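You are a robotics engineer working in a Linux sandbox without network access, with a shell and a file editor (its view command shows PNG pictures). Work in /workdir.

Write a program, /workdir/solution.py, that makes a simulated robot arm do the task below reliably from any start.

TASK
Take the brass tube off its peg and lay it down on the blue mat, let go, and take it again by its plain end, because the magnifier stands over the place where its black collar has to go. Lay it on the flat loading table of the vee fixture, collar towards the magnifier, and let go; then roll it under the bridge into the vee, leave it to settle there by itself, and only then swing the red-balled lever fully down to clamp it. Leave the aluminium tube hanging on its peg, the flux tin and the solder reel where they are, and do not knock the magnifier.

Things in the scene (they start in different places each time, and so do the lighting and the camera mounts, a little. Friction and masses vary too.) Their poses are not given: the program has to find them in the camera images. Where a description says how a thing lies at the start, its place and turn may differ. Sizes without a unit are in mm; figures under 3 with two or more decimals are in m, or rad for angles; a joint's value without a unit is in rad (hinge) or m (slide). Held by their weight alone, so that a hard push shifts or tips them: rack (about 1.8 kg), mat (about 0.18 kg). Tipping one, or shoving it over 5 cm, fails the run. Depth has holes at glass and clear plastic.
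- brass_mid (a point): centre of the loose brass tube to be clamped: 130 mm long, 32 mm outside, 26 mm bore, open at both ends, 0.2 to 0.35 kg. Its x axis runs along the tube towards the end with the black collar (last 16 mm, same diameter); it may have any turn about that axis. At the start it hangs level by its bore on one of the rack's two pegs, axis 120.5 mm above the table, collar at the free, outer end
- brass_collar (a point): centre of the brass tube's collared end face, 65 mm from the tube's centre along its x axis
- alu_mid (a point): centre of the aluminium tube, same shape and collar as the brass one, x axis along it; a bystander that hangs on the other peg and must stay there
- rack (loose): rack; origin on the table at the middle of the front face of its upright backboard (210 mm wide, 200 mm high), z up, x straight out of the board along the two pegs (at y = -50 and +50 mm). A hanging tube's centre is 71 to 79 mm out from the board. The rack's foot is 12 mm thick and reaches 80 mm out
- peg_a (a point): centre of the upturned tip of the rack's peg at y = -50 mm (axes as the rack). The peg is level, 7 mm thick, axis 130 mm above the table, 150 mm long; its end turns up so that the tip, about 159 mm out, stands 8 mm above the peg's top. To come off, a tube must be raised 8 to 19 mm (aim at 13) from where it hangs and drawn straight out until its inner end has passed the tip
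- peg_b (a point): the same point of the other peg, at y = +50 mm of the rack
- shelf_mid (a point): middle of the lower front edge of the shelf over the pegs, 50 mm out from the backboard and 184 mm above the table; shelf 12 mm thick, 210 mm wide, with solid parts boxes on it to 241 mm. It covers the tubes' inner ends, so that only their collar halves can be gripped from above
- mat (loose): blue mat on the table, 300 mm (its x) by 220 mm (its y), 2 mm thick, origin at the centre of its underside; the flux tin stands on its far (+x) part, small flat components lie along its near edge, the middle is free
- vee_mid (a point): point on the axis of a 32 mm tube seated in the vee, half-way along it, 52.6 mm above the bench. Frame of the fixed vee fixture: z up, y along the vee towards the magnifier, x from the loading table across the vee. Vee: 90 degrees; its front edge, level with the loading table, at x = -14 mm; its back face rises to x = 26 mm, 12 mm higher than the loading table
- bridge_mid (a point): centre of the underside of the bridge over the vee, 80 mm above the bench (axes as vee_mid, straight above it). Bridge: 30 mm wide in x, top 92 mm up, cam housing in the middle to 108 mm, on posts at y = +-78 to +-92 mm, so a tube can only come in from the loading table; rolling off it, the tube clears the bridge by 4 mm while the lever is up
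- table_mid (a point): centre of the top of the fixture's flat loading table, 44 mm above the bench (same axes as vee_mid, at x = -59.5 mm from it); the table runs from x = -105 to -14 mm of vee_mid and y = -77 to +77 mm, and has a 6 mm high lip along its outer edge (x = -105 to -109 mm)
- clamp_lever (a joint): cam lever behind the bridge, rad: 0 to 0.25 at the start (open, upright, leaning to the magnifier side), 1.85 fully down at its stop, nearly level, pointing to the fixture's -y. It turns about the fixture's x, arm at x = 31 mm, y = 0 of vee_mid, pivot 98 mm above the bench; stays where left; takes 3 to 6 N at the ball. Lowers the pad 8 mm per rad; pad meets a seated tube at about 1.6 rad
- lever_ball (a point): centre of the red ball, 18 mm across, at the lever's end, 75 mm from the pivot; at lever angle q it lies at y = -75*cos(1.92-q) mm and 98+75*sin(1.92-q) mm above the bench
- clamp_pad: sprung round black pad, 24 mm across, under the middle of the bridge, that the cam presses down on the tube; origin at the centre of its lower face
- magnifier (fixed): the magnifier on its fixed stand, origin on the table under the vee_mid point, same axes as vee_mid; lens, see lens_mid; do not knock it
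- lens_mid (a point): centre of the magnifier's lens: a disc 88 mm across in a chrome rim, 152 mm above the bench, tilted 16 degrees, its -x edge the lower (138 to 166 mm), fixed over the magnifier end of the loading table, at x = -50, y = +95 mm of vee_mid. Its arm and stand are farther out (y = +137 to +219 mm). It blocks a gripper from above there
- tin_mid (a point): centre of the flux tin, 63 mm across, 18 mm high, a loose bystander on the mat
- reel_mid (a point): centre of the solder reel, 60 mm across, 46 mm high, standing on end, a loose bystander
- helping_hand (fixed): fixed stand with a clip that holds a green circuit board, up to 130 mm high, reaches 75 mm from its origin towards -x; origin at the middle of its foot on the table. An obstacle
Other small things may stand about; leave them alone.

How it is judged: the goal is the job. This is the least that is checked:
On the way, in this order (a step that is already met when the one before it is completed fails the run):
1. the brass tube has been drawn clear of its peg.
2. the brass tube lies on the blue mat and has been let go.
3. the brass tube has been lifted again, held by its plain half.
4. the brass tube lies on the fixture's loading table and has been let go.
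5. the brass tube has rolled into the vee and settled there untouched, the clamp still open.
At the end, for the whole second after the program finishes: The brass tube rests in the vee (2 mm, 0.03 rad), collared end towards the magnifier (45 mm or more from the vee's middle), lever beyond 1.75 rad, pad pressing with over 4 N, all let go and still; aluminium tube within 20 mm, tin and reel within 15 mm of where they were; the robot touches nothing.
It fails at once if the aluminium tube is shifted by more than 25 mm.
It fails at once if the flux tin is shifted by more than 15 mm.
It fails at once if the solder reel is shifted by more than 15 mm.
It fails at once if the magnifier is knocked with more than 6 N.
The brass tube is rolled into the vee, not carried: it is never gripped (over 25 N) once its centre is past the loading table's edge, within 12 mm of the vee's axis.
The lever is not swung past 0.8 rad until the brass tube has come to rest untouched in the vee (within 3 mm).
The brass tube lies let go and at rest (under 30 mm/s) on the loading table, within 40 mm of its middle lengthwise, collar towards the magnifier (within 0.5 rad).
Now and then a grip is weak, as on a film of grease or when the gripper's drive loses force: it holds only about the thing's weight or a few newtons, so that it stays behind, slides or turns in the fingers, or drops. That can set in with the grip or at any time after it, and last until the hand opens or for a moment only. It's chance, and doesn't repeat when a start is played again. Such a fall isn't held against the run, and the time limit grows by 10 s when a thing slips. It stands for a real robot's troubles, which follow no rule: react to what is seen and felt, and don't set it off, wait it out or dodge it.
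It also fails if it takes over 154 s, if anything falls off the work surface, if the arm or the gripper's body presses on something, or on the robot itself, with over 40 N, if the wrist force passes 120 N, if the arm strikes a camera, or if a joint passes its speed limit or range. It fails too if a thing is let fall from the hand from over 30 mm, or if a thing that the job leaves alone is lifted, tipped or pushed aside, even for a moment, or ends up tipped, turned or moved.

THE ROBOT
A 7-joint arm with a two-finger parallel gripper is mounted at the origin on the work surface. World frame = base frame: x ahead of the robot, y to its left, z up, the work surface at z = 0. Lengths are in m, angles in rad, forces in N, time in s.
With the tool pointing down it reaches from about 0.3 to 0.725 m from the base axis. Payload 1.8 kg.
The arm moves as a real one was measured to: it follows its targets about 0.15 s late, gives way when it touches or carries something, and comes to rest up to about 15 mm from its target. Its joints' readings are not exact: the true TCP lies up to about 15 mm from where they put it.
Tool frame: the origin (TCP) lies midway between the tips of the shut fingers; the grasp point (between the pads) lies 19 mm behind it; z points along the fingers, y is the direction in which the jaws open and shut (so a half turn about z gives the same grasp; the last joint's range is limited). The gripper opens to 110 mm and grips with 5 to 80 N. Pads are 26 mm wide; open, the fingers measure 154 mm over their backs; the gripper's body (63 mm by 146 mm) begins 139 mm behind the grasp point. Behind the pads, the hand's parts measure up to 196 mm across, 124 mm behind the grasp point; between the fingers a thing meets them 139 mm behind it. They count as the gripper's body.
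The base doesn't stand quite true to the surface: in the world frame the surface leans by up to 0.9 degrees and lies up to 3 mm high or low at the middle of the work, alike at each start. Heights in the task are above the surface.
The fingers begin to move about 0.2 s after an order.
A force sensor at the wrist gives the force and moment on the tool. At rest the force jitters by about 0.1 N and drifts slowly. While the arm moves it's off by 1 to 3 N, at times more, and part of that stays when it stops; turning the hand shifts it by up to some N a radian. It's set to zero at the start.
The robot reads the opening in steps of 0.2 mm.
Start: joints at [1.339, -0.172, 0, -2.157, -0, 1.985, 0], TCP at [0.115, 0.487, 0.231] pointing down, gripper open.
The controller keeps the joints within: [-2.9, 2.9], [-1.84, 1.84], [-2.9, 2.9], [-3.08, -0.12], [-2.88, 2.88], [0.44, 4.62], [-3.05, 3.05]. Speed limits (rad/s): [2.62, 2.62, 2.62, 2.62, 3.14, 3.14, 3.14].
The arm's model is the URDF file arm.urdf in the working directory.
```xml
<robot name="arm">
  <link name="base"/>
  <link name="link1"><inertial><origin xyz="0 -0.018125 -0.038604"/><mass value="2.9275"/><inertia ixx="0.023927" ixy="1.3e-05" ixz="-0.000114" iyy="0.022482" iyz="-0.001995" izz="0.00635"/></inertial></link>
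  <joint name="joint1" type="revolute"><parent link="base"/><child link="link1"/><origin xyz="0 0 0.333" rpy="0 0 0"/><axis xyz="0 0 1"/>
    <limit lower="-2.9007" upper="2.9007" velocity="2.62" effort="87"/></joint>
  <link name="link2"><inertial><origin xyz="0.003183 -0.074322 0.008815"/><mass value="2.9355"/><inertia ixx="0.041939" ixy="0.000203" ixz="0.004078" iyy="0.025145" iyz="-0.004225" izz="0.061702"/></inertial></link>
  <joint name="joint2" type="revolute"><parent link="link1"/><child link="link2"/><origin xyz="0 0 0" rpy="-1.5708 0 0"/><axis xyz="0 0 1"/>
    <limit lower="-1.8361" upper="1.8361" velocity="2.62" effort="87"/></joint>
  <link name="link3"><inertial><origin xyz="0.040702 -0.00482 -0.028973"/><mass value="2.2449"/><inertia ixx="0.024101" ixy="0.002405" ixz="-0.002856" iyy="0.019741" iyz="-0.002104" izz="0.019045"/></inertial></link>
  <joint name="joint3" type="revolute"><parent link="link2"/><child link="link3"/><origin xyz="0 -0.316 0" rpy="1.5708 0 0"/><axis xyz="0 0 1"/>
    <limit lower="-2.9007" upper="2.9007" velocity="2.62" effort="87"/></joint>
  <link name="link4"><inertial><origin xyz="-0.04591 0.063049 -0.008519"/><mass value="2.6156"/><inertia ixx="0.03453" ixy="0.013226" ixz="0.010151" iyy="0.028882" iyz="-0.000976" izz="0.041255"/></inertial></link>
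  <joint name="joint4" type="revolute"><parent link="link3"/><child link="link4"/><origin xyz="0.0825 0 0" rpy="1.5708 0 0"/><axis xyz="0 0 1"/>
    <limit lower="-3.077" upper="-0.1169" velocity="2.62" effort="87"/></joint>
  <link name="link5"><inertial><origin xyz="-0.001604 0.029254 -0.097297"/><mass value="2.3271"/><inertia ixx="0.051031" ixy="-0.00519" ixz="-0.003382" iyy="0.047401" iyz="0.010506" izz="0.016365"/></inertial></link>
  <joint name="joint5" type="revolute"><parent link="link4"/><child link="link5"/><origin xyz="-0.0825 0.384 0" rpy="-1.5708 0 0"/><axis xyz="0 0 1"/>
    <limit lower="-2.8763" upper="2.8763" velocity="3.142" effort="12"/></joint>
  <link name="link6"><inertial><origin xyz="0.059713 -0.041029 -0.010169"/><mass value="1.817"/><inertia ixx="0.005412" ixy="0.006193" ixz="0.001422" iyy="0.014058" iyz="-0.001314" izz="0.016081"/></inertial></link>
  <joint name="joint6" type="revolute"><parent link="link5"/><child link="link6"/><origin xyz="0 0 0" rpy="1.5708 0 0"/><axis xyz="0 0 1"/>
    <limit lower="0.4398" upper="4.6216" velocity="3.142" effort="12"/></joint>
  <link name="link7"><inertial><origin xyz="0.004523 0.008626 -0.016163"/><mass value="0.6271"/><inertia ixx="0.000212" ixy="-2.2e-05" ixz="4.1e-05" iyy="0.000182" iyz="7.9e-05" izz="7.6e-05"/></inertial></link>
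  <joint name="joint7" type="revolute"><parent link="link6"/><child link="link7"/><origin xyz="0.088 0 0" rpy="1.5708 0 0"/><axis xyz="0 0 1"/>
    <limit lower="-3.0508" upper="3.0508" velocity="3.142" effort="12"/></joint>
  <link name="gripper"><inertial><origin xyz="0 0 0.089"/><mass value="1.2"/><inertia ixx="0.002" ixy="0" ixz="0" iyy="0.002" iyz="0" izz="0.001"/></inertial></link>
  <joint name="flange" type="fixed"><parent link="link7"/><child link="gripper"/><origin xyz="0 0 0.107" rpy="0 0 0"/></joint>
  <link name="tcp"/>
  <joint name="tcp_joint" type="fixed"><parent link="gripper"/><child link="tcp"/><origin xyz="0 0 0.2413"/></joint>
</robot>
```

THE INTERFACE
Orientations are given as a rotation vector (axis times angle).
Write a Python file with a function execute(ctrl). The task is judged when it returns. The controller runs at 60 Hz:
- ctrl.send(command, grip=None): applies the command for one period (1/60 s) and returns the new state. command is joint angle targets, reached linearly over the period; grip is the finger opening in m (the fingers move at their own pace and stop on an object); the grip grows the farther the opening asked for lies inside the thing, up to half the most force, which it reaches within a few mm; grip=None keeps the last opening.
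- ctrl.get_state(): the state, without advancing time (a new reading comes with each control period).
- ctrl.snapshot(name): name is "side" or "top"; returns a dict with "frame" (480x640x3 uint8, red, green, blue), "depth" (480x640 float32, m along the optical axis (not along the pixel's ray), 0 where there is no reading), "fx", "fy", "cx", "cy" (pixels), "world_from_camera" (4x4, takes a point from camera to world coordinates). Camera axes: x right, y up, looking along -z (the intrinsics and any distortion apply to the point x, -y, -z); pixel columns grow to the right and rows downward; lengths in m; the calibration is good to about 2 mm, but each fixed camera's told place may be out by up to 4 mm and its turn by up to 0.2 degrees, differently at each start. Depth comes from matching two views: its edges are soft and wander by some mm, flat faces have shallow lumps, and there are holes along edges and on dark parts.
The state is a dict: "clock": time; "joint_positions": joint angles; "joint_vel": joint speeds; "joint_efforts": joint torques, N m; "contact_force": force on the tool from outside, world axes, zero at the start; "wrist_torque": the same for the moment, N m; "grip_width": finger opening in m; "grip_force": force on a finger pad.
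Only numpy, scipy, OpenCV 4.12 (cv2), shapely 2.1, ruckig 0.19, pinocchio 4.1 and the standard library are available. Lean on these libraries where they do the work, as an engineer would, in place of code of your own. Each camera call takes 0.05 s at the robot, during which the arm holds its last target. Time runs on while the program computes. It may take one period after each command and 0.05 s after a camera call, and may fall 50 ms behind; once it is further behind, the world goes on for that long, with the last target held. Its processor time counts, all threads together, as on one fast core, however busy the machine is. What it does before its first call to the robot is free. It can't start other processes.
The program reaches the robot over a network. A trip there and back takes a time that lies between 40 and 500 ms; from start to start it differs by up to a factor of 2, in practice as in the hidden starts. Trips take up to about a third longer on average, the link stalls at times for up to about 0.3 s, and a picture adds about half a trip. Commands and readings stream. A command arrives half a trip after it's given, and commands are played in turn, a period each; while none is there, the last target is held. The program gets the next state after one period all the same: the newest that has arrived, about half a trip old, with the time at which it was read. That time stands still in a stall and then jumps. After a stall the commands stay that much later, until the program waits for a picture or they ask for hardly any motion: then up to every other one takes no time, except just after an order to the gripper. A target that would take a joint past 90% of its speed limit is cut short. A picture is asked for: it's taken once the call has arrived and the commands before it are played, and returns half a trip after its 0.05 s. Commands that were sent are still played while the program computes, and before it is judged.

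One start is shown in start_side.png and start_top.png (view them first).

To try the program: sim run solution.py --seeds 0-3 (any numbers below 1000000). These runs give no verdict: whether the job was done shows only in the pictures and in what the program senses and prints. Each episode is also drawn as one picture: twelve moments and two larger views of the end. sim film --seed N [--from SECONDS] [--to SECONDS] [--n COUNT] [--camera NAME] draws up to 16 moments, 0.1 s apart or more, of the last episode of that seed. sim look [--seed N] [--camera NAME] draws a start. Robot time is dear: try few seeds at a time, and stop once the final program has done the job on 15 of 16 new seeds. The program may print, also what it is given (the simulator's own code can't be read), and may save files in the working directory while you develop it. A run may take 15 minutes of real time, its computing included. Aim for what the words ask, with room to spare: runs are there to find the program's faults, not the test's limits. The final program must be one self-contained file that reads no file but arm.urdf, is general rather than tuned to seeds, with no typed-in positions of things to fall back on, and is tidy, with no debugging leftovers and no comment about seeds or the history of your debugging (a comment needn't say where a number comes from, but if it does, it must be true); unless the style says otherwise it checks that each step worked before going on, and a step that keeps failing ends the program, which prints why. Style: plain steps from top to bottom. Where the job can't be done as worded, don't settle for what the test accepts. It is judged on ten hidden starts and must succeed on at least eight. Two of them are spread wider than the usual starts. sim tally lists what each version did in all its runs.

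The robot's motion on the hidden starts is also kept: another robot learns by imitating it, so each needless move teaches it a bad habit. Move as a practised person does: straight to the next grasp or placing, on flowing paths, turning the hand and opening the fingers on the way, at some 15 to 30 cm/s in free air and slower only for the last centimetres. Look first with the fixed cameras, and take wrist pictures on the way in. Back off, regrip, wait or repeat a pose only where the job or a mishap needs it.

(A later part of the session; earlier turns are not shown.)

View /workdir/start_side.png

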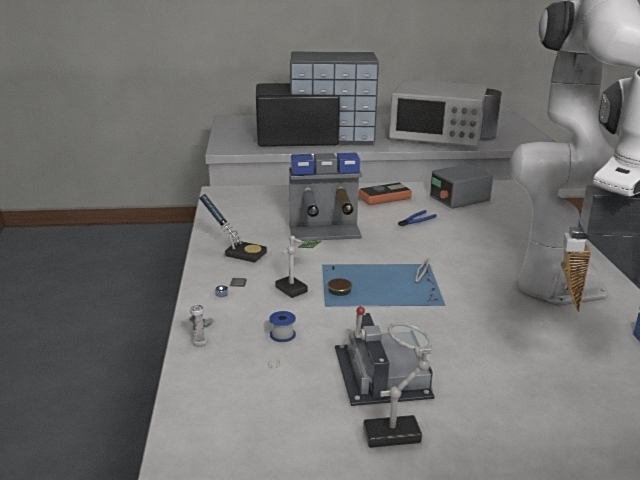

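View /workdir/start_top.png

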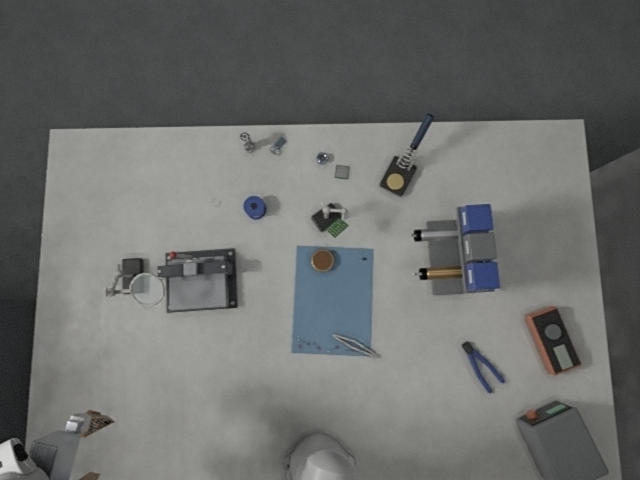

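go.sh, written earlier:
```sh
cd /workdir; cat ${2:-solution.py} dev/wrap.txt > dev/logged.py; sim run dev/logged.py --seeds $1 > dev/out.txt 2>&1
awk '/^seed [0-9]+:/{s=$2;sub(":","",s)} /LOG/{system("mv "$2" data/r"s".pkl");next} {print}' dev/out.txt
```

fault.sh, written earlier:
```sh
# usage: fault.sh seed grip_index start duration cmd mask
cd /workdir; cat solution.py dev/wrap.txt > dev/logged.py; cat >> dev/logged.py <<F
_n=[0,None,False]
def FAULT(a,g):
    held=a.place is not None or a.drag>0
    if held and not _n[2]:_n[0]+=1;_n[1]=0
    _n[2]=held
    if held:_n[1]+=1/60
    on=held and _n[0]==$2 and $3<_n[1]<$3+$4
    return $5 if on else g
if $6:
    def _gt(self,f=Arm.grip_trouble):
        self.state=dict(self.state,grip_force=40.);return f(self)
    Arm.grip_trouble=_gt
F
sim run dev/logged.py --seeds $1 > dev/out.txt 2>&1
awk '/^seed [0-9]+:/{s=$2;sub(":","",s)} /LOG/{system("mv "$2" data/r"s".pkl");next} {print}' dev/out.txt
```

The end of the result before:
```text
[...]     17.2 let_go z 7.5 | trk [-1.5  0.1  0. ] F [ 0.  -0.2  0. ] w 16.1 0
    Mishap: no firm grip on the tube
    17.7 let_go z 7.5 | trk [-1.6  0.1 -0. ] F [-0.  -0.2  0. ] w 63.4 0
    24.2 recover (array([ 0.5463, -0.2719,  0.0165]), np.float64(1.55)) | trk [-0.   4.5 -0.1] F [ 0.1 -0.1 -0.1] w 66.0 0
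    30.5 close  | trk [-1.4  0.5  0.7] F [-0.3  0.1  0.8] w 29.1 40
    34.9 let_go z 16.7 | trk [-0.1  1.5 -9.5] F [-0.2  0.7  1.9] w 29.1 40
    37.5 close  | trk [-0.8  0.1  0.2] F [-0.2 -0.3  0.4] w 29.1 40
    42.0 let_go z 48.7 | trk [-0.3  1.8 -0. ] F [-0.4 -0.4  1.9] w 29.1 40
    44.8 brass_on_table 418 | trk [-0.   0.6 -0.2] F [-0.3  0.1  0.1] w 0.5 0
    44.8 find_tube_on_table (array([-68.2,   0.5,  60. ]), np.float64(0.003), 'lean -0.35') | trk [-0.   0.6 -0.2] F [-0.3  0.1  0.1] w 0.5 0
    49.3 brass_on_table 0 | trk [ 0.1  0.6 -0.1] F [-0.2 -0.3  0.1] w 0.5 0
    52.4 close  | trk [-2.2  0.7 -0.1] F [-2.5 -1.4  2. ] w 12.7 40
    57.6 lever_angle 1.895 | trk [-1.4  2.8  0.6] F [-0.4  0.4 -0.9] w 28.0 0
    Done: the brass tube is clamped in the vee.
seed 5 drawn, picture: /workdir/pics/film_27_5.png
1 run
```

```bash
cd /workdir && cat -n solution.py | sed -n 1,480p
```

```bash
cd /workdir && cat -n solution.py | sed -n 480,1000p
```

View /workdir/pics/film_26_4.png

```bash
cd /workdir && cat dev/go.sh dev/fault.sh dev/wrap.txt dev/u.py; ls dev; sim tally
```

```text
     1	"""Brass tube: off its peg, regrip on the mat, onto the loading table, roll into the vee, clamp.
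     2	
     3	Everything is planned in the bench frame: the world frame levelled so that the bench is z = 0.
     4	A hand pose is (x, y, z, yaw, pitch, tilt): the TCP, the heading and the rise of the tool's x axis
     5	(which lies along a held tube), and the hand's lean about that axis.
     6	"""
     7	from collections import deque, namedtuple
     8	
     9	import cv2
    10	import numpy as np
    11	import pinocchio as pin
    12	import ruckig
    13	from scipy.spatial.transform import Rotation
    14	
    15	cv2.setNumThreads(1)
    16	
    17	DT = 1 / 60
    18	UP = np.array([0.0, 0.0, 1.0])
    19	
    20	# The things
    21	TUBE_R, TUBE_HALF, COLLAR_SEAM, TUBE_WEIGHT = 0.016, 0.065, 0.049, 2.7
    22	HANG_Z, PEG_BEND, PEG_TIP, PEG_LIFT = 0.1205, 0.15, 0.163, 0.013
    23	MAT_Z, TABLE_Z = 0.002, 0.044
    24	BALL_R, LEVER_ARM, LEVER_STOP = 0.009, 0.075, 1.85
    25	
    26	# The way of working
    27	BITE = 0.011                                # how far the fingertips reach past the middle of a thing
    28	COLLAR_HOLD, PLAIN_HOLD = 0.018, -0.036     # grasp places along the tube, from its middle
    29	OPEN, RELEASE, SHUT_ON_TUBE = 0.066, 0.047, 0.016
    30	LAY_X, ENTRY_Y = -0.071, -0.15              # the lane along which the tube comes over the loading table
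    31	PUSH_LEAN = 0.35                            # makes the shut fingers' sloping back about upright
    32	CRUISE_Z = 0.225                            # above the magnifier and the lever
    33	FAST, BRISK, SLOW = 0.28, 0.15, 0.04
    34	TRIES = 4
    35	
    36	# The arm: its springs and joint friction, and the corrections to its joint readings
    37	JOINT_SPRING = np.diag([40.0, 30, 50, 25, 35, 25, 10])
    38	FLANGE_SPRING = np.diag([750.0, 750, 750, 15, 15, 15])
    39	JOINT_DAMPER = np.diag([4.0, 6, 5, 5, 3, 2, 1])
    40	FLANGE_DAMPER = np.diag([37.0, 37, 37, 2, 2, 2])
    41	JOINT_FRICTION = np.array([0.8, 1.1, 0.63, 0.92, 0.76, 0.88, 0.47])
    42	EXTRA_WEIGHT = 0.055                    # share by which the arm is heavier than its controller assumes
    43	JOINT_ZERO = np.array([0.001, 0.008, 0.006, -0.0093, 0.011, -0.007, 0.0])
    44	
    45	
    46	class Failed(Exception):
    47	    """A step cannot be completed."""
    48	
    49	
    50	class Mishap(Exception):
    51	    """The tube is not, or no longer, where it should be."""
    52	
    53	
    54	# ---------------------------------------------------------------- geometry
    55	
    56	def frame(x, y, yaw):
    57	    c, s = np.cos(yaw), np.sin(yaw)
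    58	    return np.array([[c, -s, 0, x], [s, c, 0, y], [0, 0, 1, 0], [0, 0, 0, 1.0]])
    59	
    60	
    61	def apply(T, points):
    62	    return np.asarray(points) @ T[:3, :3].T + T[:3, 3]
    63	
    64	
    65	def local(T, points):
    66	    return (np.asarray(points) - T[:3, 3]) @ T[:3, :3]
    67	
    68	
    69	def yaw_of(T):
    70	    return np.arctan2(T[1, 0], T[0, 0])
    71	
    72	
    73	def heading(yaw):
    74	    return np.array([np.cos(yaw), np.sin(yaw), 0.0])
    75	
    76	
    77	def unit(v):
    78	    return v / np.linalg.norm(v)
    79	
    80	
    81	def wrap(angle):
    82	    return (angle + np.pi) % (2 * np.pi) - np.pi
    83	
    84	
    85	def pose(point, yaw, pitch=0.0, tilt=0.0):
    86	    return np.r_[point, yaw, pitch, tilt]
    87	
    88	
    89	def attitude(yaw, pitch=0.0, tilt=0.0):
    90	    """The tool's axes for a pose's three angles."""
    91	    return pin.rpy.rpyToMatrix(np.pi + tilt, -pitch, yaw)
    92	
    93	
    94	def ball_at(angle):
    95	    """Centre of the lever's ball in the fixture's frame."""
    96	    return np.array([0.031, -LEVER_ARM * np.cos(1.92 - angle), 0.098 + LEVER_ARM * np.sin(1.92 - angle)])
    97	
    98	
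    99	Tube = namedtuple("Tube", "mid yaw pitch", defaults=(0.0,))     # the angles point to the collar
   100	
   101	
   102	def holding(tube, place, rise=0.0):
   103	    """The pose that holds the tube at `place`, raised by `rise`."""
   104	    return pose(tube.mid + attitude(tube.yaw, tube.pitch) @ [place, 0, BITE] + rise * UP, tube.yaw, tube.pitch)
   105	
   106	
   107	def held(hand_pose, place):
   108	    """Where the tube is when it is held at `place` in this pose."""
   109	    return Tube(hand_pose[:3] - attitude(*hand_pose[3:]) @ [place, 0, BITE], *hand_pose[3:5])
   110	
   111	
   112	def at_level(tube, z):
   113	    return Tube(np.r_[tube.mid[:2], z], tube.yaw)
   114	
   115	
   116	def tube_frame(tube):
   117	    return frame(*tube.mid[:2], tube.yaw)
   118	
   119	
   120	# ---------------------------------------------------------------- pictures
   121	
   122	class View:
   123	    """One picture, placed in the bench frame, with its colour channels and 3D points."""
   124	    GRID = np.dstack(np.meshgrid(np.arange(640.0), np.arange(480.0)))
   125	
   126	    def __init__(self, shot, to_bench=np.eye(4)):
   127	        self.T = to_bench @ shot["world_from_camera"]
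   128	        self.eye = self.T[:3, 3]
   129	        self.focal = np.array([shot["fx"], -shot["fy"]])
   130	        self.centre = np.array([shot["cx"], shot["cy"]])
   131	        depth = np.where(shot["depth"] > 0, shot["depth"], np.nan)
   132	        self.points = self.eye + self.ray(self.GRID) * depth[..., None]
   133	        self.height = np.nan_to_num(self.points[..., 2]).astype(np.float32)
   134	        rgb = shot["frame"].astype(np.float32)
   135	        r, g, b = cv2.split(rgb / np.median(rgb[200:400:4, 200:500:4].reshape(-1, 3), axis=0))
   136	        self.dark = -(r + g + b) / 3
   137	        self.blue, self.red, self.orange = b - r, r - g, np.maximum(r - b, 0)
   138	        self.brass = ((self.orange > 0.09) & (self.red < 0.62 * self.orange)).astype(np.float32)
   139	
   140	    def ray(self, uv):
   141	        return ((uv - self.centre) / self.focal) @ self.T[:3, :2].T - self.T[:3, 2]
   142	
   143	    def pixel(self, points):
   144	        p = local(self.T, points)
   145	        return self.centre + self.focal * p[..., :2] / -p[..., 2:]
   146	
   147	    def at_height(self, uv, z):
   148	        ray = self.ray(uv)
   149	        return self.eye + ray * (z - self.eye[2]) / ray[..., 2:]
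   150	
   151	    def read(self, image, points):
   152	        return sample(image, self.pixel(points))
   153	
   154	
   155	def sample(image, uv):
   156	    grid = uv.reshape(-1, uv.shape[-2], 2).astype(np.float32)
   157	    return cv2.remap(image, grid, None, cv2.INTER_LINEAR, borderMode=cv2.BORDER_REPLICATE).reshape(uv.shape[:-1])
   158	
   159	
   160	def blobs(mask, least):
   161	    """Pixel lists of the mask's connected parts, largest first."""
   162	    _, labels, stats, _ = cv2.connectedComponentsWithStats(mask.astype(np.uint8))
   163	    areas = stats[:, cv2.CC_STAT_AREA]
   164	    return [np.argwhere(labels == k)[:, ::-1] for k in np.argsort(-areas) if k and areas[k] >= least]
   165	
   166	
   167	def grow(image, size):
   168	    return cv2.dilate(image.astype(np.float32), np.ones((size, size)))
   169	
   170	
   171	def oblong(points):
   172	    """Centre, heading of the long side, length and width of the box round the points."""
   173	    centre, (a, b), degrees = cv2.minAreaRect(points[:, :2].astype(np.float32))
   174	    return np.array(centre), np.radians(degrees) + (np.pi / 2 if a < b else 0), max(a, b), min(a, b)
   175	
   176	
   177	# An outline is an array of short 3D strokes that run anticlockwise round the thing as it is seen.
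   178	
   179	def line(a, b, n=24):
   180	    a, b = np.asarray(a, float), np.asarray(b, float)
   181	    return a + (b - a) * ((np.arange(n)[:, None] + [0.5, 0.6]) / n)[..., None]
   182	
   183	
   184	def rectangle(x0, x1, y0, y1, z):
   185	    corners = [(x0, y0, z), (x1, y0, z), (x1, y1, z), (x0, y1, z)]
   186	    return np.vstack([line(a, b) for a, b in zip(corners, corners[1:] + corners[:1])])
   187	
   188	
   189	def arc(centre, radius, a, b, start=0.0, end=6.0, n=20):
   190	    t = (np.linspace(start, end, n)[:, None] + [0, 0.02 * np.sign(end - start)])[..., None]
   191	    return centre + radius * (np.cos(t) * a + np.sin(t) * b)
   192	
   193	
   194	def disc(centre, radius, normal):
   195	    a = unit(np.cross([1, 0, 0.1], normal))
   196	    return arc(centre, radius, a, np.cross(unit(normal), a))
   197	
   198	
   199	def find_edges(view, image, outline, reach):
   200	    """For each stroke: where the image steps up most towards the inside, the normal, and the step."""
   201	    uv = view.pixel(outline)
   202	    along = uv[:, 1] - uv[:, 0]
   203	    normal = along[:, ::-1] * [1, -1] / np.linalg.norm(along, axis=1)[:, None]
   204	    s = np.arange(-reach - 2, reach + 2.01, 0.25)
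   205	    profile = sample(image, uv[:, :1] + s[:, None] * normal[:, None])
   206	    step, s = profile[:, 8:] - profile[:, :-8], s[4:-4]
   207	    best = np.where(abs(s) <= reach, step, -np.inf).argmax(axis=1)
   208	    peak = step[np.arange(len(step)), best]
   209	    weight = np.maximum(step - 0.6 * peak[:, None], 0) * (abs(s - s[best, None]) <= 2) + 1e-9
   210	    place = weight @ s / weight.sum(axis=1)
   211	    return uv[:, 0] + place[:, None] * normal, normal, peak * (abs(s[best]) < reach)
   212	
   213	
   214	def fit_outline(view, parts, guess, reaches=(5, 3, 2, 2)):
   215	    """Fit parameters so that outlines lie on edges. A part is (image, clear step, outline(parameters)).
   216	
   217	    Returns the parameters and the share of strokes that ended on a clear edge.
   218	    """
   219	    x = np.array(guess, float)
   220	    for reach in reaches:
   221	        found = [find_edges(view, image / clear, outline(x), reach) for image, clear, outline in parts]
   222	        edge, normal, step = (np.concatenate(column) for column in zip(*found))
   223	
   224	        def miss(x):
   225	            points = np.vstack([outline(x)[:, 0] for _, _, outline in parts])
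   226	            return ((view.pixel(points) - edge) * normal).sum(axis=1)
   227	
   228	        r = miss(x)
   229	        J = np.array([(miss(x + 1e-4 * e) - r) / 1e-4 for e in np.eye(len(x))]).T
   230	        dx = np.zeros(len(x))
   231	        for scale in np.geomspace(reach, 0.6, 8):
   232	            w = np.clip(step, 0, 1) ** 2 / (1 + ((r + J @ dx) / scale) ** 2)
   233	            dx = -np.linalg.solve(J.T @ (w[:, None] * J) + 200 * np.eye(len(x)), J.T @ (w * r))
   234	        x += dx
   235	    return x, np.mean((abs(r + J @ dx) < 1) & (step > 0.5))
   236	
   237	
   238	# ---------------------------------------------------------------- finding things
   239	
   240	MAT_OUTLINE = rectangle(-0.15, 0.15, -0.11, 0.11, MAT_Z)
   241	PLATE_OUTLINE = rectangle(-0.11, 0.06, -0.1, 0.1, 0.008)    # the fixture's dark base plate
   242	
   243	
   244	def levelling(shot):
   245	    """The transform that puts the bench, as this camera sees it, at z = 0."""
   246	    p = View(shot).points[::3, ::3].reshape(-1, 3)
   247	    p = p[(abs(p[:, 2]) < 0.025) & (p[:, 0] > 0.2) & (np.hypot(p[:, 0], p[:, 1]) < 0.9)]
   248	    for _ in range(5):
   249	        middle = p.mean(axis=0)
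   250	        slope = np.linalg.lstsq((p - middle)[:, :2], (p - middle)[:, 2], rcond=None)[0]
   251	        off = (p - middle) @ np.r_[-slope, 1]
   252	        p = p[abs(off) < 2.5 * off.std()]
   253	    T = np.eye(4)
   254	    T[:3, :3] = Rotation.from_rotvec([-slope[1], slope[0], 0]).as_matrix()
   255	    T[:3, 3] = middle * [1, 1, 0] - T[:3, :3] @ middle
   256	    return T
   257	
   258	
   259	def find_mat(top):
   260	    found = blobs((top.blue > 0.12) & (top.red < -0.05) & (abs(top.points[..., 2]) < 0.012), 2000)
   261	    if not found:
   262	        raise Failed("the blue mat is not in sight")
   263	    centre, yaw, _, _ = oblong(top.at_height(found[0], MAT_Z))
   264	    x, _ = fit_outline(top, [(top.blue, 0.1, lambda x: apply(frame(*x), MAT_OUTLINE))], np.r_[centre, yaw])
   265	    return frame(*x)
   266	
   267	
   268	def find_fixture(top):
   269	    """Turn a height model about the red ball until it matches, then fit the base plate's outline."""
   270	    x, y = np.mgrid[-0.1:0.0151:0.005, -0.075:0.0751:0.005].reshape(2, -1)
   271	    model = np.c_[x, y, np.where(x > -0.016, 0.092, TABLE_Z)]
   272	    guesses = []
   273	    for blob in blobs((top.red > 0.1) & (top.red > 0.7 * top.orange) & (grow(top.height, 5) > 0.11), 6)[:4]:
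   274	        ball = top.at_height(blob.mean(axis=0), ball_at(0.12)[2])
   275	        for yaw in np.arange(-np.pi, np.pi, 0.04):
   276	            for angle in (0.03, 0.12, 0.22):
   277	                guess = np.r_[(ball - apply(frame(0, 0, yaw), ball_at(angle)))[:2], yaw]
   278	                seen = top.read(top.height, apply(frame(*guess), model))
   279	                guesses.append((np.minimum(abs(seen - model[:, 2]), 0.02).mean(), *guess))
   280	    if not guesses:
   281	        raise Failed("the lever's red ball is not in sight")
   282	    x, share = fit_outline(top, [(top.dark, 0.2, lambda x: apply(frame(*x), PLATE_OUTLINE))], min(guesses)[1:])
   283	    if share < 0.5:
   284	        raise Failed("the vee fixture is not recognised")
   285	    return frame(*x)
   286	
   287	
   288	def ball_outline(view, centre):
   289	    return disc(centre, BALL_R, view.eye - centre)
   290	
   291	
   292	def lever_angle(view, fixture):
   293	    angles = np.arange(-0.1, 2.0, 0.02)
   294	    redness = view.read(view.red - 0.6 * view.orange, apply(fixture, [ball_at(a) for a in angles]))
   295	    if redness.max() < 0.02:
   296	        raise Failed("the lever's red ball is not in sight")
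   297	    guess = np.average(angles, weights=np.maximum(redness - 0.5 * redness.max(), 0))
   298	    outline = lambda x: ball_outline(view, apply(fixture, ball_at(x[0]) + [x[1], 0, 0]))
   299	    return fit_outline(view, [(view.red, 0.08, outline)], [guess, 0], (2, 2))[0][0]
   300	
   301	
   302	def find_rack(top):
   303	    """The row of parts boxes gives the rack's place and, by their back edges, its turn."""
   304	    tops = (abs(top.height - 0.24) < 0.012) & (top.points[..., 0] > 0.2)
   305	    for blob in blobs(grow(tops, 7), 600):
   306	        u, v = blob[tops[blob[:, 1], blob[:, 0]]].T
   307	        centre, yaw, length, width = oblong(top.points[v, u])
   308	        if abs(length - 0.2) < 0.03 and abs(width - 0.065) < 0.025:
   309	            break
   310	    else:
   311	        raise Failed("the rack is not in sight")
   312	    yaw += np.pi / 2
   313	    tubes = local(frame(*centre, yaw), top.points[abs(top.height - 0.13) < 0.012])
   314	    if np.median(tubes[(abs(tubes[:, 0]) < 0.14) & (abs(tubes[:, 1]) < 0.07), 0]) < 0:
   315	        yaw += np.pi
   316	    backs = np.vstack([line((-0.03, y + 0.025, 0.241), (-0.03, y - 0.025, 0.241)) for y in (0.07, -0.07)])
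   317	    (yaw, _), _ = fit_outline(top, [(top.blue, 0.1, lambda x: apply(frame(*centre, x[0]), backs + [x[1], 0, 0]))],
   318	                              [yaw, 0])
   319	    return frame(*(centre - 0.013 * heading(yaw)[:2]), wrap(yaw))
   320	
   321	
   322	def fit_tube(top, tube, end="collar", shown=-0.06, turn=True):
   323	    """Refine a level tube's place from its flanks (from `shown` onwards) and from one of its ends."""
   324	    def placed(x):
   325	        return Tube(np.r_[x[:2], tube.mid[2]], x[2] if turn else tube.yaw)
   326	
   327	    def axes(x):
   328	        mid, along = placed(x).mid, heading(placed(x).yaw)
   329	        across = unit(np.cross(top.eye - mid, along))
   330	        return mid, along, across, np.cross(along, across)
   331	
   332	    def flanks(x, start, stop, n):
   333	        mid, along, across, _ = axes(x)
   334	        a, b, side = mid + start * along, mid + stop * along, TUBE_R * across
   335	        return np.vstack([line(a - side, b - side, n), line(b + side, a + side, n)])
   336	
   337	    def seam(x):
   338	        mid, along, across, upper = axes(x)
   339	        return arc(mid + COLLAR_SEAM * along, TUBE_R, upper, across, 0.9, -0.9, 10)
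   340	
   341	    def plain_rim(x):
   342	        mid, along, across, upper = axes(x)
   343	        rim = mid - (TUBE_HALF - 0.0015) * along       # the colour fades a little short of the end
   344	        return arc(rim, TUBE_R, upper * np.sign((top.eye - rim) @ along), across, 0.7, -0.7, 10)
   345	
   346	    parts = [(top.orange, 0.06, lambda x: flanks(x, shown, 0.044, 16))]
   347	    if end == "collar":
   348	        parts += [(top.dark, 0.2, lambda x: flanks(x, 0.052, 0.062, 4)), (top.dark, 0.15, seam)]
   349	    else:
   350	        parts += [(top.orange, 0.06, plain_rim)]
   351	    x, share = fit_outline(top, parts, np.r_[tube.mid[:2], tube.yaw])
   352	    return placed(x), share
   353	
   354	
   355	def find_hanging_tube(top, rack):
   356	    """The brass tube on whichever peg shows brass, or None."""
   357	    out = np.arange(0.05, 0.23, 0.002)
   358	    for y in (-0.05, 0.05):
   359	        ridge = apply(rack, np.c_[out, np.full(len(out), y), np.full(len(out), HANG_Z + TUBE_R)])
   360	        brass = (top.read(top.brass, ridge) > 0.5) & (top.read(grow(top.height, 3), ridge) > 0.1)
   361	        if brass.sum() > 15:
   362	            mid = out[brass].max() - COLLAR_SEAM - 0.002
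   363	            guess = Tube(apply(rack, [mid, y, HANG_Z]), yaw_of(rack))
   364	            return fit_tube(top, guess, shown=max(0.05 - mid, -0.06), turn=False)[0]
   365	    return None
   366	
   367	
   368	def find_lying_tube(top, ignore):
   369	    """The brass tube lying anywhere in the open, or None. `ignore` masks other brass-coloured things."""
   370	    for blob in blobs((top.brass > 0) & ~ignore & (grow(top.height, 3) < 0.12), 150):
   371	        heights = top.height[blob[:, 1], blob[:, 0]]
   372	        z = max(np.percentile(heights, 70) - TUBE_R + 0.001, TUBE_R)
   373	        centre, yaw, length, width = oblong(top.at_height(blob, z))
   374	        if not (0.07 < length < 0.16 and 0.02 < width < 0.06):
   375	            continue
   376	        fits = []
   377	        for way in (yaw, yaw + np.pi):
   378	            end = np.r_[centre, z] + length / 2 * heading(way)
   379	            collar = top.read(top.dark, line(end - 0.018 * heading(way), end + 0.014 * heading(way))[:, 0] + 0.014 * UP)
   380	            seam = length / 2 - 0.018 + 0.032 * (collar.argmax() + 0.5) / len(collar) - 0.006
   381	            fits.append((collar.max(), way, np.r_[centre, z] + (seam - COLLAR_SEAM) * heading(way)))
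   382	        _, way, mid = max(fits, key=lambda fit: fit[0])
   383	        tube, share = fit_tube(top, Tube(mid, way))
   384	        if share > 0.4:
   385	            return tube
   386	    return None
   387	
   388	
   389	def brass_on_table(top, fixture, y0, y1):
   390	    """Places (in the fixture's frame) between y0 and y1 where brass shows over the loading table."""
   391	    x, y = np.mgrid[-0.104:-0.0239:0.002, y0:y1:0.002].reshape(2, -1)
   392	    places = np.c_[x, y, np.full(len(x), TABLE_Z + 1.4 * TUBE_R)]
   393	    fingers = top.read(grow(top.height, 7), apply(fixture, places)) > 0.11
   394	    return places[(top.read(top.brass, apply(fixture, places)) > 0.5) & ~fingers]
   395	
   396	
   397	def find_tube_on_table(top, fixture):
   398	    """The tube on the loading table by its plain half, which the hand does not hide, or None."""
   399	    brass = brass_on_table(top, fixture, -0.11, -0.02)
   400	    if len(brass) < 60:
   401	        return None
   402	    mid = [brass[:, 0].mean(), np.percentile(brass[:, 1], 3) + TUBE_HALF + 0.003, TABLE_Z + TUBE_R]
   403	    return fit_tube(top, Tube(apply(fixture, mid), yaw_of(fixture) + np.pi / 2), end="plain")[0]
   404	
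   405	
   406	def finger_outline(view, hand, opening):
   407	    """The fingers' orange silhouette, seen from about the tool's x axis."""
   408	    eye = local(hand, view.eye)
   409	    near = np.sign(eye[0])
   410	    profile = np.array([(0, -0.12), (0, 0), (0.0055, 0), (0.038, -0.083), (0.038, -0.12)])
   411	    strokes = []
   412	    for side in (1, -1):
   413	        corners = np.c_[np.zeros(5), side * (profile[:, 0] + opening / 2), profile[:, 1]]
   414	        for i, n in ((0, 14), (2, 20), (3, 3))[int(opening < 0.015):]:
   415	            a, span = corners[i], corners[i + 1] - corners[i]
   416	            face_shows = side * np.array([0, -span[2], span[1]]) @ (eye - a) > 0
   417	            a = a + [0.013 * (-near if face_shows else near), 0, 0]
   418	            strokes.append(line(a + 0.1 * span, a + 0.9 * span, n)[:, ::-int(side * near)])
   419	    return apply(hand, np.vstack(strokes))
   420	
   421	
   422	def mount_outline(view, hand, opening):
   423	    """The lower edges of the white blocks that carry the fingers."""
   424	    near = np.sign(local(hand, view.eye)[0])
   425	    return apply(hand, np.vstack([line((0.015 * near, y + 0.01 * near, -0.1216), (0.015 * near, y - 0.01 * near, -0.1216), 10)
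   426	                                  for y in (opening / 2 + 0.027, -opening / 2 - 0.027)]))
   427	
   428	
   429	def hand_error(side, hand, opening):
   430	    """How far, sideways and up, the hand is seen from where it is believed to be; None if unclear."""
   431	    across = unit(np.cross(UP, hand[:3, 0]))
   432	
   433	    def moved(x):
   434	        T = hand.copy()
   435	        T[:3, 3] += x[0] * across + x[1] * UP
   436	        return T
   437	
   438	    parts = [(side.orange, 0.06, lambda x: finger_outline(side, moved(x), opening)),
   439	             (-side.dark, 0.1, lambda x: mount_outline(side, moved(x), opening))]
   440	    x, _ = fit_outline(side, parts[:1], [0, 0], (8, 5))
   441	    x, share = fit_outline(side, parts, x, (4, 3, 2))
   442	    return x[0] * across + x[1] * UP if share > 0.6 and np.linalg.norm(x) < 0.025 else None
   443	
   444	
   445	class Scene:
   446	    """What the fixed cameras show at the start, and their places in the bench frame."""
   447	
   448	    def __init__(self, ctrl):
   449	        self.ctrl = ctrl
   450	        shots = {name: ctrl.snapshot(name) for name in ("top", "side")}
   451	        self.to_bench = {name: levelling(shot) for name, shot in shots.items()}
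   452	        top = View(shots["top"], self.to_bench["top"])
   453	        self.mat, self.fixture, self.rack = find_mat(top), find_fixture(top), find_rack(top)
   454	        self.vee_yaw = wrap(yaw_of(self.fixture)) + np.pi / 2
   455	        self.lever = lever_angle(top, self.fixture)
   456	        self.hanging = find_hanging_tube(top, self.rack)
   457	        if self.hanging is None:
   458	            raise Failed("no brass tube hangs on the rack")
   459	        self.register_side(View(shots["side"], self.to_bench["side"]))
   460	        self.level = np.mean(list(self.to_bench.values()), axis=0)      # from the robot's world frame
   461	        self.obstacles = self.find_obstacles(top)
   462	        self.other_brass = (grow(top.brass, 3) > 0) & (grow(top.height, 9) < 0.09)
   463	
   464	    def register_side(self, side):
   465	        """Move the side camera until it agrees with the top camera: along the bench, then in height."""
   466	        along = heading(self.hanging.yaw)
   467	        plate = np.vstack([line((0.06, -0.1, 0.008), (0.06, 0.1, 0.008)), line((0.06, 0.1, 0), (-0.11, 0.1, 0))])
   468	        low = [(side.blue, 0.1, apply(self.mat, MAT_OUTLINE)), (side.dark, 0.2, apply(self.fixture, plate))]
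   469	        high = [(side.dark, 0.1, disc(self.hanging.mid + TUBE_HALF * along, TUBE_R, along)),
   470	                (side.red, 0.08, ball_outline(side, apply(self.fixture, ball_at(self.lever))))]
   471	        x, _ = fit_outline(side, [(image, clear, lambda x, o=outline: apply(frame(*x), o))
   472	                                  for image, clear, outline in low + high], np.zeros(3))
   473	        error = frame(*x)
   474	        z, _ = fit_outline(side, [(image, clear, lambda z, o=outline: apply(error, o) + z * UP)
   475	                                  for image, clear, outline in high], [0], (2, 2))
   476	        error[2, 3] = z[0]
   477	        self.to_bench["side"] = np.linalg.inv(error) @ self.to_bench["side"]
   478	
   479	    def find_obstacles(self, top):
   480	        """Points of all that stands on the bench or lies on the mat, but for the robot and the brass tube."""
```

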